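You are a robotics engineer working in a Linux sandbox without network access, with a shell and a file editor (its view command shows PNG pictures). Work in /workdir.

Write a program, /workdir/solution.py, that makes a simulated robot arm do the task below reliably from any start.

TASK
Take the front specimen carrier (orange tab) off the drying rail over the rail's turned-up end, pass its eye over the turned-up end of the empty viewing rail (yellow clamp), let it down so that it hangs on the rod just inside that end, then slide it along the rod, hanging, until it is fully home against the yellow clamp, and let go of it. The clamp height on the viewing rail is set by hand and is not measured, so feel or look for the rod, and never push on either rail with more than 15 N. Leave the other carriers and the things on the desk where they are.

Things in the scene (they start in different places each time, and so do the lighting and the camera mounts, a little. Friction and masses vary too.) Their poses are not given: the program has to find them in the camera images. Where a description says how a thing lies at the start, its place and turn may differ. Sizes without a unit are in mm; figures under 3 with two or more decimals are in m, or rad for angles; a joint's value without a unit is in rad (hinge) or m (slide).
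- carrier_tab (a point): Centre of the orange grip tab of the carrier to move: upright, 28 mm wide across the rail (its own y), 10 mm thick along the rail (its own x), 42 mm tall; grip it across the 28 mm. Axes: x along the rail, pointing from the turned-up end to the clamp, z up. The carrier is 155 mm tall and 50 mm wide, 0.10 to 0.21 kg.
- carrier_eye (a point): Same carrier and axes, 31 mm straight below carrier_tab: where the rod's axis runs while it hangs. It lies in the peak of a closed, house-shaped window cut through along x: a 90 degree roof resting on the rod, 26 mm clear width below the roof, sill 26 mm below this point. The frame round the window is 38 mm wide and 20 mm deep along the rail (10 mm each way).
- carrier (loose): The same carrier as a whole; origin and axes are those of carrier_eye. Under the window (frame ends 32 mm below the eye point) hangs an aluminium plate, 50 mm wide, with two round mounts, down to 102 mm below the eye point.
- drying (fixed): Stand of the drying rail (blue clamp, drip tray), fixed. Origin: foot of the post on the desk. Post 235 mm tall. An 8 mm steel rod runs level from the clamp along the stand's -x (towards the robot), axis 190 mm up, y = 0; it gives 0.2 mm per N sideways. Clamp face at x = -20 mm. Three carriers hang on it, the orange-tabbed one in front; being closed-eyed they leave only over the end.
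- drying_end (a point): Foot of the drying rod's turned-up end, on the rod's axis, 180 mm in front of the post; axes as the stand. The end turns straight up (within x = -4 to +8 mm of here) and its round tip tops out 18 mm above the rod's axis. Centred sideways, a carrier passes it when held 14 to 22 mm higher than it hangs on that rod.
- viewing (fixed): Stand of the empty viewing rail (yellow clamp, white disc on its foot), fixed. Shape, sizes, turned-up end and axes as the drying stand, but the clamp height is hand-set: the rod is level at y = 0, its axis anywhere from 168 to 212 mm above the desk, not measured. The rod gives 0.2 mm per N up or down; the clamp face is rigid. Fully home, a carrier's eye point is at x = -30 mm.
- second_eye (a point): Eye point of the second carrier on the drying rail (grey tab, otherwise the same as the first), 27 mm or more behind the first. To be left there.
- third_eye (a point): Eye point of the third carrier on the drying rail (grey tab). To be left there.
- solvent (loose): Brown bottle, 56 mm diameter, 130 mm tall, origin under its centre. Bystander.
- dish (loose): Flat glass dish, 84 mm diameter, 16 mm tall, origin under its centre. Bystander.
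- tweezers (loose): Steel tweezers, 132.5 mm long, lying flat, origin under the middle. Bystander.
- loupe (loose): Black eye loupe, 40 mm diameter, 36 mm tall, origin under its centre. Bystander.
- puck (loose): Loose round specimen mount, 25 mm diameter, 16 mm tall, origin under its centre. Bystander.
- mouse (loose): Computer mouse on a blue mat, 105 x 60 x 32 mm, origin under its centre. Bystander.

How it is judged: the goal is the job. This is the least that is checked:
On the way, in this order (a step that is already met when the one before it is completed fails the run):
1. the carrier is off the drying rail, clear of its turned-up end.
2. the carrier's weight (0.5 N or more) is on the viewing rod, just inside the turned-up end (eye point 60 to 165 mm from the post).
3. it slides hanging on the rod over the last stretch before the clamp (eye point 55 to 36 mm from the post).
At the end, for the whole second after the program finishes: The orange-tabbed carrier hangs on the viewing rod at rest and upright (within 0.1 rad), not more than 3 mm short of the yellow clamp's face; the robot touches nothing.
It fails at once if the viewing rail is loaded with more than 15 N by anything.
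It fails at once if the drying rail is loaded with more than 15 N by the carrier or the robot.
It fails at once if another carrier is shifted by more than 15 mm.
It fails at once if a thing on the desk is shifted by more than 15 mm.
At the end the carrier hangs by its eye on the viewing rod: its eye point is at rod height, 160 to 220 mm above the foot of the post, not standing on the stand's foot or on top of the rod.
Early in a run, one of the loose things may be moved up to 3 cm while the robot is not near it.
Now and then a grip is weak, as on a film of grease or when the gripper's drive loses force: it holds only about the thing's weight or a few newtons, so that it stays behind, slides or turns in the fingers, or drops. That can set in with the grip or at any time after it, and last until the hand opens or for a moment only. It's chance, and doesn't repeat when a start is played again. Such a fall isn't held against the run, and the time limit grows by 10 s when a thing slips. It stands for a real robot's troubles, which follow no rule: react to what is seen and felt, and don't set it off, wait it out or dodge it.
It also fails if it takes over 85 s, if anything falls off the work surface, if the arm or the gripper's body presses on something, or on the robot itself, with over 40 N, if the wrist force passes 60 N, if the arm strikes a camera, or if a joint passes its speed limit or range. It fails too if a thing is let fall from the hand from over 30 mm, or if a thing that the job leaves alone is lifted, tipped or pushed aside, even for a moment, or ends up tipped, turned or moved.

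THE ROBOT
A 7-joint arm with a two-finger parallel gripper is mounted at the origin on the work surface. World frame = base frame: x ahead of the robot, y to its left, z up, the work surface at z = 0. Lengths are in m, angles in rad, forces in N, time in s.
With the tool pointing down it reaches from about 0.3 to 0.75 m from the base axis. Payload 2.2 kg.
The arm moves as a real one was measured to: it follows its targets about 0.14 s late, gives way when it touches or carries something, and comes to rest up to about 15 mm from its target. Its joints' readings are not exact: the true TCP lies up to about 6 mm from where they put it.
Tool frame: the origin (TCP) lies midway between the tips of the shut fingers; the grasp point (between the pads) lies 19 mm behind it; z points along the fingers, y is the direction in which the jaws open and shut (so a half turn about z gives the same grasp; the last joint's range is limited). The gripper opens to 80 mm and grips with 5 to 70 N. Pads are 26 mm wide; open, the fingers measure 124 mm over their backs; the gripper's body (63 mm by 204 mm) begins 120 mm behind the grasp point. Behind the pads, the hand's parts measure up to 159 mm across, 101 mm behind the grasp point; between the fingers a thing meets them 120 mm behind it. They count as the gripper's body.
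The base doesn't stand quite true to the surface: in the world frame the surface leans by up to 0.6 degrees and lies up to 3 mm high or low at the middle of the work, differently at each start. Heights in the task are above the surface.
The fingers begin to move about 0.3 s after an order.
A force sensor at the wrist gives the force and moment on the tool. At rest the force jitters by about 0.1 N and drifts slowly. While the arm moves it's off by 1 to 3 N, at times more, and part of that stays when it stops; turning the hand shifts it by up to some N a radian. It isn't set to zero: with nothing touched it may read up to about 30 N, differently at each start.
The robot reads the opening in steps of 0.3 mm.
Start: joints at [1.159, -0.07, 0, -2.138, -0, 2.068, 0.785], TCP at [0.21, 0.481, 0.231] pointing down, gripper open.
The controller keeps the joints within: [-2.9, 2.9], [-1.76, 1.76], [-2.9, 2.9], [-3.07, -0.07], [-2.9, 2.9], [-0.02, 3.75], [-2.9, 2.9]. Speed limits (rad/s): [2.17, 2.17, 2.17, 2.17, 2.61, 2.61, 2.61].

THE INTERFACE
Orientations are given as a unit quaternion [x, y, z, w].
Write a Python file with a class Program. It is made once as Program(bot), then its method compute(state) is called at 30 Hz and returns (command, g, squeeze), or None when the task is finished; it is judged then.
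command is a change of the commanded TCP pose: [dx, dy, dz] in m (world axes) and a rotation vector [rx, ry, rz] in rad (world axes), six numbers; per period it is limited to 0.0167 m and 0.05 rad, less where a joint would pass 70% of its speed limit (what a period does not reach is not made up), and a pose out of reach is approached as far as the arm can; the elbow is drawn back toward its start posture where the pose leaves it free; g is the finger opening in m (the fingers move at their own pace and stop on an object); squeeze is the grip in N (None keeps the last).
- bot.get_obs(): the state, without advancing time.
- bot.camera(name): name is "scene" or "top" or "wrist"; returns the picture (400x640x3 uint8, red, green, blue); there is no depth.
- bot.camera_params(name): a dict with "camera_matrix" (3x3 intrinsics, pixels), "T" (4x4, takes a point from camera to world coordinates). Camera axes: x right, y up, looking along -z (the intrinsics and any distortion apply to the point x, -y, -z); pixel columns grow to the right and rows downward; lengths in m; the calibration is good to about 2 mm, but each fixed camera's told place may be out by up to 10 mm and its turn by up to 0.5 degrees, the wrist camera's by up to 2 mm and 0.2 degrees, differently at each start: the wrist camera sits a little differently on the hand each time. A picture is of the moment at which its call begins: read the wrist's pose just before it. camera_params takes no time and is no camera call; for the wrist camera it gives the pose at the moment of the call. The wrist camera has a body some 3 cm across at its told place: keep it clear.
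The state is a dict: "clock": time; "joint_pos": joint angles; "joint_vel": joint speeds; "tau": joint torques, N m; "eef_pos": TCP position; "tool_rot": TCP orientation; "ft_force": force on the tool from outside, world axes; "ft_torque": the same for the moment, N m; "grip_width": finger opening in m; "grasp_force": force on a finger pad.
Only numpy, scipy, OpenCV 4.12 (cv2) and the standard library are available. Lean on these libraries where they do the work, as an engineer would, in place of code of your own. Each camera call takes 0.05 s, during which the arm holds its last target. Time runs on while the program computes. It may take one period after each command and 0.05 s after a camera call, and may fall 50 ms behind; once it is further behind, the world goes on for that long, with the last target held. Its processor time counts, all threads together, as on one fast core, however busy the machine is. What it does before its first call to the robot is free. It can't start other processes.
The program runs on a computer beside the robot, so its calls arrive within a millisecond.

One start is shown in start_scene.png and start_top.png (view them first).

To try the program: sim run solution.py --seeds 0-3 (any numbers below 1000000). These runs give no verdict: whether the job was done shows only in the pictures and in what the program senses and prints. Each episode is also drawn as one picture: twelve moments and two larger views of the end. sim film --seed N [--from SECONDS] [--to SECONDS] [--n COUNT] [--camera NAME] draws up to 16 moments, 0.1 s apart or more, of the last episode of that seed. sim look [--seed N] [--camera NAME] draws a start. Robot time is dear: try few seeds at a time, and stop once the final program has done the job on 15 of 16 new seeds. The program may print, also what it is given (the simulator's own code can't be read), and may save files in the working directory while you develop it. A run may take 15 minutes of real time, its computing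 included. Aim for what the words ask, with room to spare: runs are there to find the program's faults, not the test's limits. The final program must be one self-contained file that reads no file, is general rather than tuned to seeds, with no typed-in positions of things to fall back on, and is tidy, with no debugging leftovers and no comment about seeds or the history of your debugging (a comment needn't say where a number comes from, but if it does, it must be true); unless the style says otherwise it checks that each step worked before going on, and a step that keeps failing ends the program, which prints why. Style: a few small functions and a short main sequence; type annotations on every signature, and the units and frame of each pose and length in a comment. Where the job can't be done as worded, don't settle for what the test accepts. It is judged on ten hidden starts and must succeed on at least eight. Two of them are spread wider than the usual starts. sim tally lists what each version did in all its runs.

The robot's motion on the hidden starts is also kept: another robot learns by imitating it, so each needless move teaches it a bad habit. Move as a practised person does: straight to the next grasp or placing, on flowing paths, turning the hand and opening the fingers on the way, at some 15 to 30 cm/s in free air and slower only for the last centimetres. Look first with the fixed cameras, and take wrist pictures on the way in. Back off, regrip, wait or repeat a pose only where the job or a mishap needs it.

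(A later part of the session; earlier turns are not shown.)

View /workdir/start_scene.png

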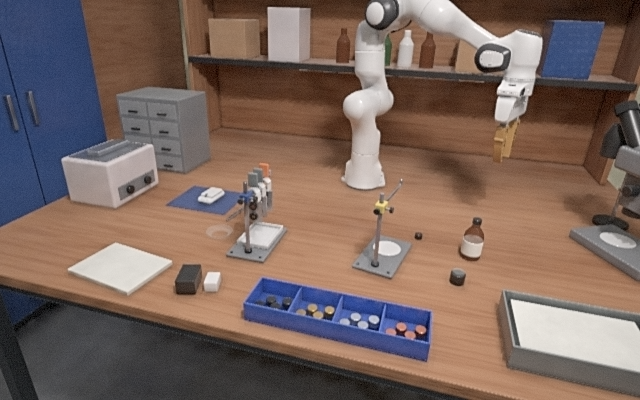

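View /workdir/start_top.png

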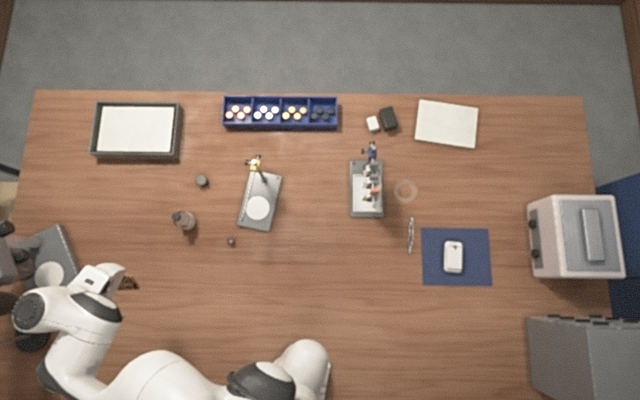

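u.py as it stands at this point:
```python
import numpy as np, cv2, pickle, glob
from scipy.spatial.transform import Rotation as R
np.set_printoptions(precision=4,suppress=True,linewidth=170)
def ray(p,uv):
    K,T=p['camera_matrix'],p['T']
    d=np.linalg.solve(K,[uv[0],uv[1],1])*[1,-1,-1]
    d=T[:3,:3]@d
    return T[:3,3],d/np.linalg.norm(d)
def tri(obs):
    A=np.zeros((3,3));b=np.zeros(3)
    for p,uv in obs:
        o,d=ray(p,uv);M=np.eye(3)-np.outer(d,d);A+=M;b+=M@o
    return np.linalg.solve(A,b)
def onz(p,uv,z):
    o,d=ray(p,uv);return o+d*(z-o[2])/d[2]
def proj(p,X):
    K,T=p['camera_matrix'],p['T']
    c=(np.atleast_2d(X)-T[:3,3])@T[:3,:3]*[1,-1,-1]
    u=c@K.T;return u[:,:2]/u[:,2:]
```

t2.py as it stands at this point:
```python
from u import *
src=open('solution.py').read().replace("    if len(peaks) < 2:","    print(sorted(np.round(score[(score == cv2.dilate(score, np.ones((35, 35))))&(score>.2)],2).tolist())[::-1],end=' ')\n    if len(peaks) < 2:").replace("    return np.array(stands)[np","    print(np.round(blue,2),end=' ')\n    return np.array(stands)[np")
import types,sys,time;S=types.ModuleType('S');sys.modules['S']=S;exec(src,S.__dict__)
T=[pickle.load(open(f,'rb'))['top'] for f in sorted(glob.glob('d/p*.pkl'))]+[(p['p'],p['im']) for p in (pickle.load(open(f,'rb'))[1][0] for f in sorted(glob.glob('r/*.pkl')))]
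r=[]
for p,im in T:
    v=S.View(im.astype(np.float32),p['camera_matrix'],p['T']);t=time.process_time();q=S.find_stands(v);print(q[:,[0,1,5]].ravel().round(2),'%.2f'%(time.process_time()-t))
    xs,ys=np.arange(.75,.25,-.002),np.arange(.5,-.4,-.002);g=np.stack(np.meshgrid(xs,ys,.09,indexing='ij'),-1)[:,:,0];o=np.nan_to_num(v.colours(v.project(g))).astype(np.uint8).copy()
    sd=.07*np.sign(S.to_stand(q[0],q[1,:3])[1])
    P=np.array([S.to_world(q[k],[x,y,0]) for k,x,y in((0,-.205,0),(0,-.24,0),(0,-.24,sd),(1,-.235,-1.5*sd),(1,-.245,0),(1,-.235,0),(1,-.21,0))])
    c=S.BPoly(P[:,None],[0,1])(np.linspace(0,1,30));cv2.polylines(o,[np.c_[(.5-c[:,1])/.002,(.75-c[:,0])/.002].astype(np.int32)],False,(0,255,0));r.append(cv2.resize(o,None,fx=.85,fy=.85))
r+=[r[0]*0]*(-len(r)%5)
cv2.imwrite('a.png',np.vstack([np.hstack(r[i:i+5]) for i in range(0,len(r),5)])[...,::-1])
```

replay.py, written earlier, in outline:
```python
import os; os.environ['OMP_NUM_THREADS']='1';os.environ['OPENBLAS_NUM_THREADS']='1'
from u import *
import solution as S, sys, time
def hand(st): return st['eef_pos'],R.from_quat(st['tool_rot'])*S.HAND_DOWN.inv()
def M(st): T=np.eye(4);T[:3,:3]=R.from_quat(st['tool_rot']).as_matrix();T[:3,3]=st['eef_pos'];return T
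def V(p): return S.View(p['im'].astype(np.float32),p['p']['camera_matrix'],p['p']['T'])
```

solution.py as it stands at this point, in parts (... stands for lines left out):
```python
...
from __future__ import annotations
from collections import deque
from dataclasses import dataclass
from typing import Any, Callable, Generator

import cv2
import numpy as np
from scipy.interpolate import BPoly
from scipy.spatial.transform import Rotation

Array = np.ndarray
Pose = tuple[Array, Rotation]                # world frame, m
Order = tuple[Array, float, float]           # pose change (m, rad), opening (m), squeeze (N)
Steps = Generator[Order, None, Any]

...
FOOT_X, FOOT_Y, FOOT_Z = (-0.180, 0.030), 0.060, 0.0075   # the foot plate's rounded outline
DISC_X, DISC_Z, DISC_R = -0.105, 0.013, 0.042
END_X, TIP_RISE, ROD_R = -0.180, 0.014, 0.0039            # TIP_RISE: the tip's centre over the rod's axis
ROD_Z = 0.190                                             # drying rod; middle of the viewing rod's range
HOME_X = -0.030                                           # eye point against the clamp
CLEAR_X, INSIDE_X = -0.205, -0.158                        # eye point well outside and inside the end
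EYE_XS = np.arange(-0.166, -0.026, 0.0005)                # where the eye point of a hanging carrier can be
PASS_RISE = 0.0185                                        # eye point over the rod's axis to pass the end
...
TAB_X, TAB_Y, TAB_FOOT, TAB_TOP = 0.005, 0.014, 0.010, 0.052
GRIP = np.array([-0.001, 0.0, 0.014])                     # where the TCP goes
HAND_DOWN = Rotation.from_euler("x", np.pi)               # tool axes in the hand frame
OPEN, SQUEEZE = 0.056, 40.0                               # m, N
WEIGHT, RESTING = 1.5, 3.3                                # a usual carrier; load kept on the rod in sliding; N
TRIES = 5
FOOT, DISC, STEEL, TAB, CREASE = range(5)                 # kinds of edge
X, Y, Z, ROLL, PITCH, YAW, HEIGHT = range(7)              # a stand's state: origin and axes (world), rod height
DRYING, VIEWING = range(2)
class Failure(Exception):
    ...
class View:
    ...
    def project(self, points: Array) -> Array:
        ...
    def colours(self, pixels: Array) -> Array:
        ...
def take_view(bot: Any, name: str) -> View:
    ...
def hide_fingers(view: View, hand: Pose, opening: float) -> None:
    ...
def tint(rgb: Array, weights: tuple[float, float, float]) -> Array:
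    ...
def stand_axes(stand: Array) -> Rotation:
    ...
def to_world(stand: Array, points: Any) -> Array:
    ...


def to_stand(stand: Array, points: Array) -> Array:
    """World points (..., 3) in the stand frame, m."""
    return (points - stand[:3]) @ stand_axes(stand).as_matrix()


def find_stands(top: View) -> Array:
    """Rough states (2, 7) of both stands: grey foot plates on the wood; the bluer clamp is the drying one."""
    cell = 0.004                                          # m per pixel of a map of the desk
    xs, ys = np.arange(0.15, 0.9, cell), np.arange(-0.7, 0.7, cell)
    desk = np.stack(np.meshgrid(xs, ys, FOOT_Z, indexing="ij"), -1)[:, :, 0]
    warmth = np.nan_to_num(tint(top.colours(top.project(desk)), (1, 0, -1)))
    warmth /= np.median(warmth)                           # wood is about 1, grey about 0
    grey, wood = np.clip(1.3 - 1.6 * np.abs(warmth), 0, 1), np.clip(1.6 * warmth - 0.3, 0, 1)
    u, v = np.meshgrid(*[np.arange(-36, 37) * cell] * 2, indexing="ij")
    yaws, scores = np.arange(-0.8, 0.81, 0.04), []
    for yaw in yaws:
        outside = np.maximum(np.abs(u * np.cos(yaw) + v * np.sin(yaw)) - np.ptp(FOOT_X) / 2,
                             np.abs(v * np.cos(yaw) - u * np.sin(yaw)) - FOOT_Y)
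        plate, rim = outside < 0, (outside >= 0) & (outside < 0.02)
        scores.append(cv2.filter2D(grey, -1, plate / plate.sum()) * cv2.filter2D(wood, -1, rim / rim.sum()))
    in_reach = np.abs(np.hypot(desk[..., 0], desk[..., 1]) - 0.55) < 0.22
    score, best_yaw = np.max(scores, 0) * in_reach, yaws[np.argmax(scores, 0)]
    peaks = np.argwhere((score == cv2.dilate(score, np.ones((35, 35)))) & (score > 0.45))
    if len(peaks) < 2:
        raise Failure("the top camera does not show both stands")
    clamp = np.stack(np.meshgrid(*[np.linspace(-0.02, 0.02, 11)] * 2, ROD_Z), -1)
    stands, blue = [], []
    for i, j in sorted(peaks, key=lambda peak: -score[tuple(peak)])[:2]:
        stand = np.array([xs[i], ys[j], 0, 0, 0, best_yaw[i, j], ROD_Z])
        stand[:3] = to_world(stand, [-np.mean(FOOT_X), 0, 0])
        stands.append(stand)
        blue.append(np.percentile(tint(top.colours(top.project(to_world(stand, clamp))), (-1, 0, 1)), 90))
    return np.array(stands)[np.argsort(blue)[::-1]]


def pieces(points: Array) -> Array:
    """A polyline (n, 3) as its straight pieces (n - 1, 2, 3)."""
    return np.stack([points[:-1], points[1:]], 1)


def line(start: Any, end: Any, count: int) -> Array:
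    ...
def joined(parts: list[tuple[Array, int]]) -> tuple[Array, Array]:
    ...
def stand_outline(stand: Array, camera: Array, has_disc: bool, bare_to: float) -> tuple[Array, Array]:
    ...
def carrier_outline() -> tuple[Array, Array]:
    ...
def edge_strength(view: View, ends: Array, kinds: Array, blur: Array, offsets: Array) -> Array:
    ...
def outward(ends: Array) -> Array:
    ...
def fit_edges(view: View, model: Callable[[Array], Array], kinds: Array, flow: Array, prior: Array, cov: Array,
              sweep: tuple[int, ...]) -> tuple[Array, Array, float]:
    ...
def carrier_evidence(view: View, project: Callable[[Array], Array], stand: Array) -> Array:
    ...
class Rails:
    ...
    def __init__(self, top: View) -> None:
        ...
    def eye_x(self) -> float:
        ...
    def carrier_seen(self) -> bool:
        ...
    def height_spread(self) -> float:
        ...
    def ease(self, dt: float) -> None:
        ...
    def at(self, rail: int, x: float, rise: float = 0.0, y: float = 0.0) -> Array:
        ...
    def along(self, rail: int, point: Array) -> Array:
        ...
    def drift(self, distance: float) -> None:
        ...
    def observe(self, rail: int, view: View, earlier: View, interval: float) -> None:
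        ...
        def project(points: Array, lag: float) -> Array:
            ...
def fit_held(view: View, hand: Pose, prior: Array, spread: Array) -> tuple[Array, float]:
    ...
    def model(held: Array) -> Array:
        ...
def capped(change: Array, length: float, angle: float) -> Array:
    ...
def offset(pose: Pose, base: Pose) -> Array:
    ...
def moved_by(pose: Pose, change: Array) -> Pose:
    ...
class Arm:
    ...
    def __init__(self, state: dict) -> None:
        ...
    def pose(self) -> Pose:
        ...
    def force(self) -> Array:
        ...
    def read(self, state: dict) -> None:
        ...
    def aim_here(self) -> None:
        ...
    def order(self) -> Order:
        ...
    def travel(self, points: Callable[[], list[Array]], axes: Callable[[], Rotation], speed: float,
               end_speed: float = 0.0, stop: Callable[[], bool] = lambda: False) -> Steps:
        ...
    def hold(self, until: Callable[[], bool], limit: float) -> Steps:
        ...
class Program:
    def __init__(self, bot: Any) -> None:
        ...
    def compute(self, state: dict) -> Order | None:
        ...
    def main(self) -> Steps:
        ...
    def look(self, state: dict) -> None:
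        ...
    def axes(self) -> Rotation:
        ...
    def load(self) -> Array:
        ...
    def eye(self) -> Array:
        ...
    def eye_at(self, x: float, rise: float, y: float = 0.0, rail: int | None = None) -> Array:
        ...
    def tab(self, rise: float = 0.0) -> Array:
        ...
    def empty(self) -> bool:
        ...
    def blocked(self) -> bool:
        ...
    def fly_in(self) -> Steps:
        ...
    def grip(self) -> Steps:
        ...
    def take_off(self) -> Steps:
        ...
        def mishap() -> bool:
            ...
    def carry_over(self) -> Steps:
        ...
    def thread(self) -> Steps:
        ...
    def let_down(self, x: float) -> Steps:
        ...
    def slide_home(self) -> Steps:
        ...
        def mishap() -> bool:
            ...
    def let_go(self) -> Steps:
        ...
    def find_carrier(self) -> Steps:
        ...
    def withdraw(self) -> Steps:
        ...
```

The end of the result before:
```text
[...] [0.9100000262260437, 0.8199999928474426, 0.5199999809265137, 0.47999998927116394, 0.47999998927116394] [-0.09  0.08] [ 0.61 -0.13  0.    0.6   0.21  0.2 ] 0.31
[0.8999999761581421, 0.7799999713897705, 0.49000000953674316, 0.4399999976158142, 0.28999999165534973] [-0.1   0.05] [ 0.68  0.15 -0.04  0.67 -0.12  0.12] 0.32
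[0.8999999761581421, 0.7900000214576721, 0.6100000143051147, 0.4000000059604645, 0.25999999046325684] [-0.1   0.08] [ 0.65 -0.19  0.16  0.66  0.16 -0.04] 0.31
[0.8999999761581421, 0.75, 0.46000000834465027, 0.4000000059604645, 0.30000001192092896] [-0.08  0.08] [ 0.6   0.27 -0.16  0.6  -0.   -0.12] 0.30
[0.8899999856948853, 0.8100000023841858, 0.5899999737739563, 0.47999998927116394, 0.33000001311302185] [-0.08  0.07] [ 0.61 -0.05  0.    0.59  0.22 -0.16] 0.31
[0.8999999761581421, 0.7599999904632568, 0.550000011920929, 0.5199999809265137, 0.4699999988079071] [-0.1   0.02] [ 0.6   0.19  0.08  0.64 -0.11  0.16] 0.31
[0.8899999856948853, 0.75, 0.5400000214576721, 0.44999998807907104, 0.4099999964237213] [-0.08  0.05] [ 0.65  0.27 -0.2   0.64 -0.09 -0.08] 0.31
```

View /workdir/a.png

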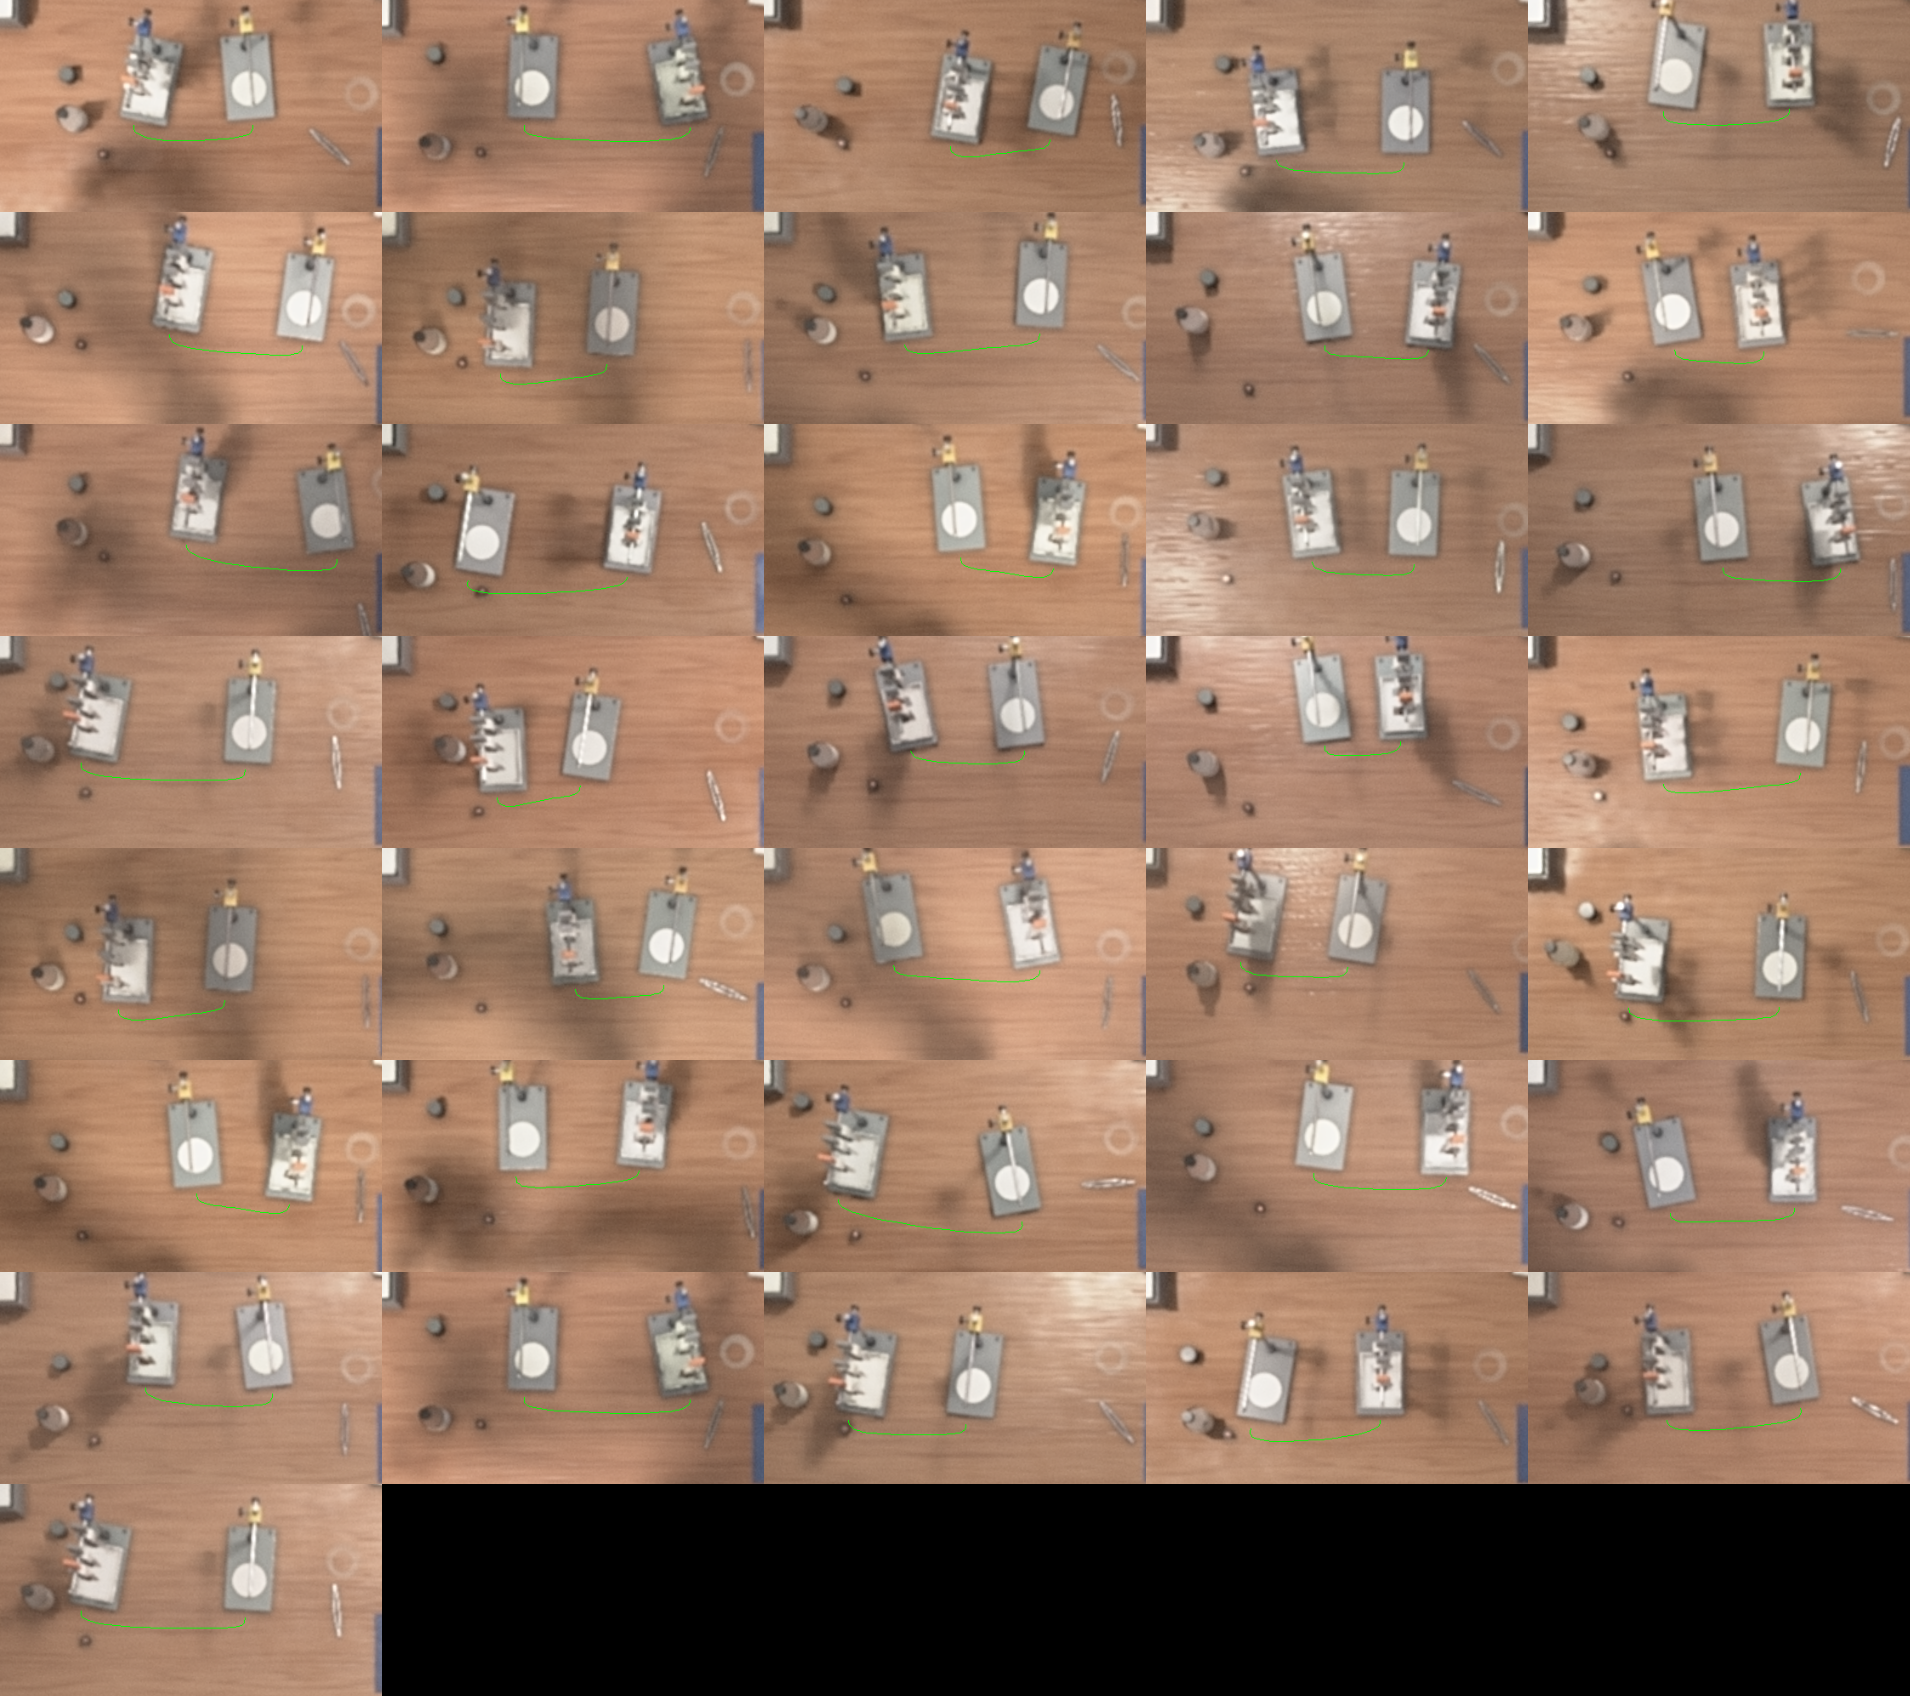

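```bash
cd /workdir; python3 - <<'E'
s=open('solution.py').read()
def cut(a,b,new=''):
    global s
    i=s.index(a);j=s.index(b,i);s=s[:i]+new+s[j:]
cut("def find_stands","def pieces",'''def find_foot_plates(top: View) -> list[tuple[Array, float]]:
    """Rough stand states wherever a grey plate of the right size lies on the wood, each with a score of 0 to 1."""
    cell = 0.004                                          # m per pixel of a map of the desk
    xs, ys = np.arange(0.15, 0.9, cell), np.arange(-0.7, 0.7, cell)
    desk = np.stack(np.meshgrid(xs, ys, FOOT_Z, indexing="ij"), -1)[:, :, 0]
    warmth = np.nan_to_num(tint(top.colours(top.project(desk)), (1, 0, -1)))
    warmth /= np.median(warmth)                           # wood is about 1, grey about 0
    grey, wood = np.clip(1.3 - 1.6 * np.abs(warmth), 0, 1), np.clip(1.6 * warmth - 0.3, 0, 1)
    u, v = np.meshgrid(*[np.arange(-36, 37) * cell] * 2, indexing="ij")
    yaws, scores = np.arange(-0.7, 0.71, 0.05), []
    for yaw in yaws:
        outside = np.maximum(np.abs(u * np.cos(yaw) + v * np.sin(yaw)) - np.ptp(FOOT_X) / 2,
                             np.abs(v * np.cos(yaw) - u * np.sin(yaw)) - FOOT_Y)
        plate, rim = outside < 0, (outside >= 0) & (outside < 0.02)
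        scores.append(cv2.filter2D(grey, -1, plate / plate.sum()) * cv2.filter2D(wood, -1, rim / rim.sum()))
    in_reach = np.abs(np.hypot(desk[..., 0], desk[..., 1]) - 0.55) < 0.22
    score, best_yaw, found = np.max(scores, 0) * in_reach, yaws[np.argmax(scores, 0)], []
    for i, j in np.argwhere((score == cv2.dilate(score, np.ones((35, 35)))) & (score > 0.4)):
        stand = np.array([xs[i], ys[j], 0, 0, 0, best_yaw[i, j], ROD_Z])
        stand[:3] = to_world(stand, [-np.mean(FOOT_X), 0, 0])
        found.append((stand, score[i, j]))
    return found


def find_stands(top: View) -> Array:
    """Rough states (2, 7) of the drying and the viewing stand: plates under a blue and a yellow clamp."""
    plates = find_foot_plates(top)
    if len(plates) < 2:
        raise Failure("the top camera does not show both stands")
    clamp, merit = np.stack(np.meshgrid(*[np.linspace(-0.025, 0.025, 13)] * 2, ROD_Z), -1), []
    for stand, score in plates:
        rgb = np.nan_to_num(top.colours(top.project(to_world(stand, clamp))))
        blue, yellow = tint(rgb, (-1, 0, 1)), np.minimum(tint(rgb, (-1, 2, -1)), tint(rgb, (0, 1, -1)))
        merit.append([score + np.clip(4 * np.percentile(colour, 94), -0.2, 0.2) for colour in (blue, yellow)])
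    _, chosen = linear_sum_assignment(np.transpose(merit), maximize=True)
    return np.array([plates[i][0] for i in chosen])


''')
s=s.replace("from scipy.spatial","from scipy.optimize import linear_sum_assignment\nfrom scipy.spatial")
open('solution.py','w').write(s)
E
cat > t2.py <<'E'
from u import *
src=open('solution.py').read().replace("    _, chosen =","    print(*['(%.2f %.2f: %.2f|%.2f %.2f)'%(*p[0][:2],p[1],*m) for p,m in sorted(zip(plates,merit),key=lambda a:-a[0][1])],end=' ')\n    _, chosen =")
import types,sys,time;S=types.ModuleType('S');sys.modules['S']=S;exec(src,S.__dict__)
T=[pickle.load(open(f,'rb'))['top'] for f in sorted(glob.glob('d/p*.pkl'))]+[(p['p'],p['im']) for p in (pickle.load(open(f,'rb'))[1][0] for f in sorted(glob.glob('r/*.pkl')))]
for p,im in T:
    v=S.View(im.astype(np.float32),p['camera_matrix'],p['T']);q=S.find_stands(v);print(q[:,1].round(2))
E
python3 t2.py
cat > t3.py <<'E'
from replay import *
for f in sorted(glob.glob('r/*.pkl')):
    log,pics=pickle.load(open(f,'rb'));T=np.array([l['st']['clock'] for l in log]);o=[];prev=None
    for p in pics[1:]:
        l=log[max(0,np.searchsorted(T,p['st']['clock']-.01)-1)]
        if l['eye'] is not None and l['held'][3]!=0:
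            h,a=S.fit_held(V(p),hand(p['st']),l['held'],np.array([1e-5,1e-5,.005,1e-4]));o.append([l['eye'][0]*1e3,(h[2]-l['held'][2])*1e3,a])
    if o:
        o=np.array(o);m=o[:,0]<-45;print(f,'dz %.1f..%.1f agree>%.2f'%(o[m,1].min(),o[m,1].max(),o[m,2].min()),'| clamp',o[~m,1],o[~m,2])
E
python3 t3.py
```

```text
(0.66 -0.08: 0.90|0.70 1.10) (0.66 0.15: 0.79|0.99 0.75) (0.30 0.70: 0.59|0.55 0.64) (0.44 -0.46: 0.42|0.62 0.27) [ 0.15 -0.08]
(0.66 0.16: 0.89|0.69 1.09) (0.65 -0.19: 0.79|0.99 0.73) (0.28 0.69: 0.61|0.59 0.62) [-0.19  0.16]
(0.63 -0.21: 0.91|0.71 0.98) (0.61 0.03: 0.81|1.01 0.80) (0.31 0.67: 0.48|0.42 0.51) [ 0.03 -0.21]
(0.58 -0.11: 0.90|0.82 1.10) (0.58 0.22: 0.82|1.02 0.75) (0.29 0.68: 0.47|0.44 0.48) [ 0.22 -0.11]
(0.70 0.15: 0.89|0.69 0.99) (0.70 -0.12: 0.78|0.98 0.69) (0.29 0.67: 0.49|0.45 0.52) [-0.12  0.15]
(0.64 -0.24: 0.91|0.71 1.09) (0.66 0.07: 0.79|0.99 0.72) (0.29 0.68: 0.54|0.50 0.57) (0.43 -0.59: 0.45|0.25 0.30) [ 0.07 -0.24]
(0.60 -0.04: 0.87|0.74 0.97) (0.57 0.21: 0.78|0.85 0.74) (0.27 0.69: 0.56|0.53 0.59) (0.44 -0.60: 0.47|0.27 0.36) (0.43 -0.47: 0.45|0.65 0.33) [ 0.21 -0.04]
(0.67 -0.16: 0.90|0.70 1.10) (0.64 0.19: 0.77|0.97 0.73) (0.29 0.67: 0.50|0.45 0.52) [ 0.19 -0.16]
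(0.64 0.11: 0.85|0.65 0.95) (0.63 -0.19: 0.81|1.01 0.74) (0.30 0.71: 0.53|0.50 0.57) [-0.19  0.11]
(0.63 0.19: 0.91|0.71 1.08) (0.62 -0.03: 0.79|0.99 0.75) (0.45 -0.59: 0.49|0.29 0.36) (0.30 0.71: 0.47|0.40 0.48) [-0.03  0.19]
(0.64 -0.26: 0.88|0.68 1.08) (0.67 0.03: 0.79|0.99 0.73) (0.28 0.69: 0.55|0.51 0.58) (0.43 -0.46: 0.40|0.60 0.25) [ 0.03 -0.26]
(0.59 0.26: 0.89|0.69 1.08) (0.59 -0.10: 0.82|1.02 0.79) (0.30 0.67: 0.50|0.45 0.51) [-0.1   0.26]
(0.64 0.06: 0.89|0.69 1.07) (0.61 -0.20: 0.81|1.01 0.80) (0.28 0.71: 0.55|0.51 0.61) [-0.2   0.06]
(0.63 -0.14: 0.90|0.79 1.03) (0.63 0.13: 0.80|1.00 0.79) (0.29 0.70: 0.58|0.50 0.62) [ 0.13 -0.14]
(0.62 0.06: 0.90|0.76 1.00) (0.61 -0.21: 0.78|0.98 0.77) (0.28 0.69: 0.61|0.57 0.66) [-0.21  0.06]
(0.64 -0.09: 0.90|0.70 1.06) (0.65 0.27: 0.75|0.94 0.70) (0.30 0.71: 0.54|0.51 0.59) (0.43 -0.46: 0.45|0.65 0.32) (0.44 -0.58: 0.41|0.21 0.29) [ 0.27 -0.09]
(0.60 0.00: 0.90|0.70 1.01) (0.57 0.24: 0.81|1.01 0.73) (0.28 0.67: 0.52|0.47 0.54) [0.24 0.  ]
(0.69 -0.09: 0.87|0.67 0.94) (0.68 0.19: 0.79|0.99 0.72) (0.31 0.65: 0.45|0.36 0.43) [ 0.19 -0.09]
(0.70 0.11: 0.84|0.70 0.92) (0.71 -0.10: 0.80|1.00 0.73) (0.29 0.69: 0.55|0.56 0.59) [-0.1   0.11]
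(0.64 -0.16: 0.90|0.70 1.03) (0.60 0.20: 0.78|0.98 0.78) (0.29 0.69: 0.48|0.47 0.55) [ 0.2  -0.16]
(0.60 -0.04: 0.87|0.74 0.97) (0.57 0.21: 0.77|0.84 0.74) (0.27 0.69: 0.56|0.52 0.59) (0.44 -0.60: 0.47|0.27 0.36) (0.43 -0.47: 0.45|0.65 0.33) [ 0.21 -0.04]
(0.64 -0.19: 0.90|0.70 1.00) (0.62 0.06: 0.79|0.99 0.77) (0.28 0.67: 0.54|0.51 0.60) (0.42 -0.59: 0.42|0.22 0.31) [ 0.06 -0.19]
(0.68 0.23: 0.86|0.66 1.01) (0.66 -0.11: 0.79|0.93 0.75) (0.28 0.69: 0.56|0.53 0.61) (0.44 -0.47: 0.52|0.72 0.38) (0.44 -0.60: 0.40|0.20 0.26) [-0.11  0.23]
(0.68 -0.01: 0.84|0.64 0.93) (0.68 0.24: 0.67|0.67 0.64) (0.29 0.69: 0.56|0.49 0.57) (0.44 -0.59: 0.44|0.24 0.28) [ 0.24 -0.01]
(0.58 -0.10: 0.89|0.69 0.97) (0.58 0.25: 0.78|0.93 0.78) (0.28 0.68: 0.56|0.49 0.61) [ 0.25 -0.1 ]
(0.64 0.06: 0.89|0.69 1.07) (0.61 -0.20: 0.81|1.01 0.81) (0.28 0.71: 0.55|0.51 0.61) [-0.2   0.06]
(0.69 0.18: 0.90|0.70 1.10) (0.69 -0.13: 0.82|1.02 0.75) (0.28 0.69: 0.61|0.57 0.66) (0.43 -0.60: 0.43|0.23 0.28) [-0.13  0.18]
(0.58 -0.07: 0.90|0.80 1.01) (0.62 0.29: 0.75|0.95 0.70) (0.28 0.69: 0.65|0.63 0.70) (0.43 -0.46: 0.42|0.62 0.30) [ 0.29 -0.07]
(0.69 0.08: 0.89|0.69 1.09) (0.68 -0.22: 0.80|1.00 0.74) (0.32 0.72: 0.49|0.43 0.53) [-0.22  0.08]
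(0.60 0.21: 0.91|0.72 1.11) (0.61 -0.13: 0.82|1.02 0.77) (0.43 -0.48: 0.52|0.72 0.35) (0.43 -0.61: 0.48|0.28 0.31) (0.28 0.65: 0.48|0.46 0.47) [-0.13  0.21]
(0.67 -0.12: 0.90|0.70 0.99) (0.68 0.15: 0.78|0.98 0.69) (0.28 0.67: 0.49|0.45 0.49) (0.43 -0.46: 0.44|0.64 0.30) [ 0.15 -0.12]
(0.66 0.16: 0.90|0.70 1.10) (0.65 -0.19: 0.79|0.99 0.74) (0.28 0.69: 0.61|0.59 0.62) [-0.19  0.16]
(0.60 0.00: 0.90|0.74 1.06) (0.60 0.27: 0.76|0.96 0.70) (0.31 0.65: 0.46|0.39 0.47) (0.43 -0.47: 0.40|0.60 0.30) [0.27 0.  ]
(0.59 0.22: 0.89|0.69 1.01) (0.61 -0.05: 0.81|1.01 0.74) (0.28 0.69: 0.59|0.53 0.59) (0.43 -0.57: 0.48|0.28 0.32) [-0.05  0.22]
(0.64 -0.11: 0.89|0.69 1.02) (0.60 0.19: 0.76|0.85 0.69) (0.43 -0.47: 0.55|0.75 0.37) (0.43 -0.60: 0.52|0.32 0.36) (0.29 0.66: 0.47|0.42 0.48) [ 0.19 -0.11]
(0.64 -0.09: 0.90|0.70 1.07) (0.65 0.27: 0.75|0.94 0.71) (0.30 0.71: 0.54|0.50 0.59) (0.43 -0.46: 0.45|0.65 0.32) (0.44 -0.58: 0.41|0.21 0.29) [ 0.27 -0.09]
r/113082.pkl dz -0.6..0.1 agree>0.59 | clamp [  -0.4   -0.6   -0.6] [   0.8    0.5    0.5]
r/121762.pkl dz -0.2..0.2 agree>0.65 | clamp [   0.1   -0.0] [   0.6    0.6]
r/179834.pkl dz -0.5..0.1 agree>0.71 | clamp [  -0.4   -0.3] [   0.6    0.6]
r/194902.pkl dz -0.5..0.2 agree>0.62 | clamp [   0.2    0.2    2.0    0.1] [   0.7    0.5    0.5    0.4]
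r/213818.pkl dz -1.5..0.5 agree>0.59 | clamp [  -1.1   -0.4   -0.9] [   0.7    0.5    0.5]
r/241908.pkl dz -1.1..0.7 agree>0.50 | clamp [   0.6    0.8] [   0.5    0.4]
r/257251.pkl dz -1.8..0.4 agree>0.47 | clamp [  -1.0   -0.5] [   0.4    0.6]
r/295550.pkl dz -0.6..-0.0 agree>0.68 | clamp [  -0.5   -0.4   -0.4] [   0.8    0.6    0.5]
r/324874.pkl dz -0.7..0.1 agree>0.47 | clamp [  -0.5   -0.6] [   0.6    0.5]
r/339370.pkl dz -1.2..0.6 agree>0.68 | clamp [  -1.2    1.5] [   0.6    0.5]
r/34798.pkl dz -1.4..0.2 agree>0.53 | clamp [  -0.3    1.2] [   0.4    0.5]
r/463019.pkl dz -0.7..-0.1 agree>0.65 | clamp [  -0.5    0.6    0.7] [   0.6    0.4    0.4]
r/482526.pkl dz -0.5..0.3 agree>0.53 | clamp [  -0.0    0.5    0.7] [   0.7    0.5    0.5]
r/54651.pkl dz -0.3..0.3 agree>0.71 | clamp [  -0.0   -0.2] [   0.6    0.5]
r/57332.pkl dz -0.6..1.7 agree>0.53 | clamp [  -0.4    2.0] [   0.4    0.4]
r/580844.pkl dz -0.6..0.6 agree>0.65 | clamp [  -0.0   -0.3   -0.2] [   0.6    0.4    0.5]
r/65151.pkl dz -0.2..0.9 agree>0.50 | clamp [   0.3    0.1] [   0.6    0.5]
r/669524.pkl dz -0.2..0.4 agree>0.59 | clamp [  -0.0    0.0   -0.4] [   0.6    0.4    0.3]
r/86216.pkl dz -0.4..0.2 agree>0.62 | clamp [  -0.2   -0.1] [   0.6    0.6]
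```

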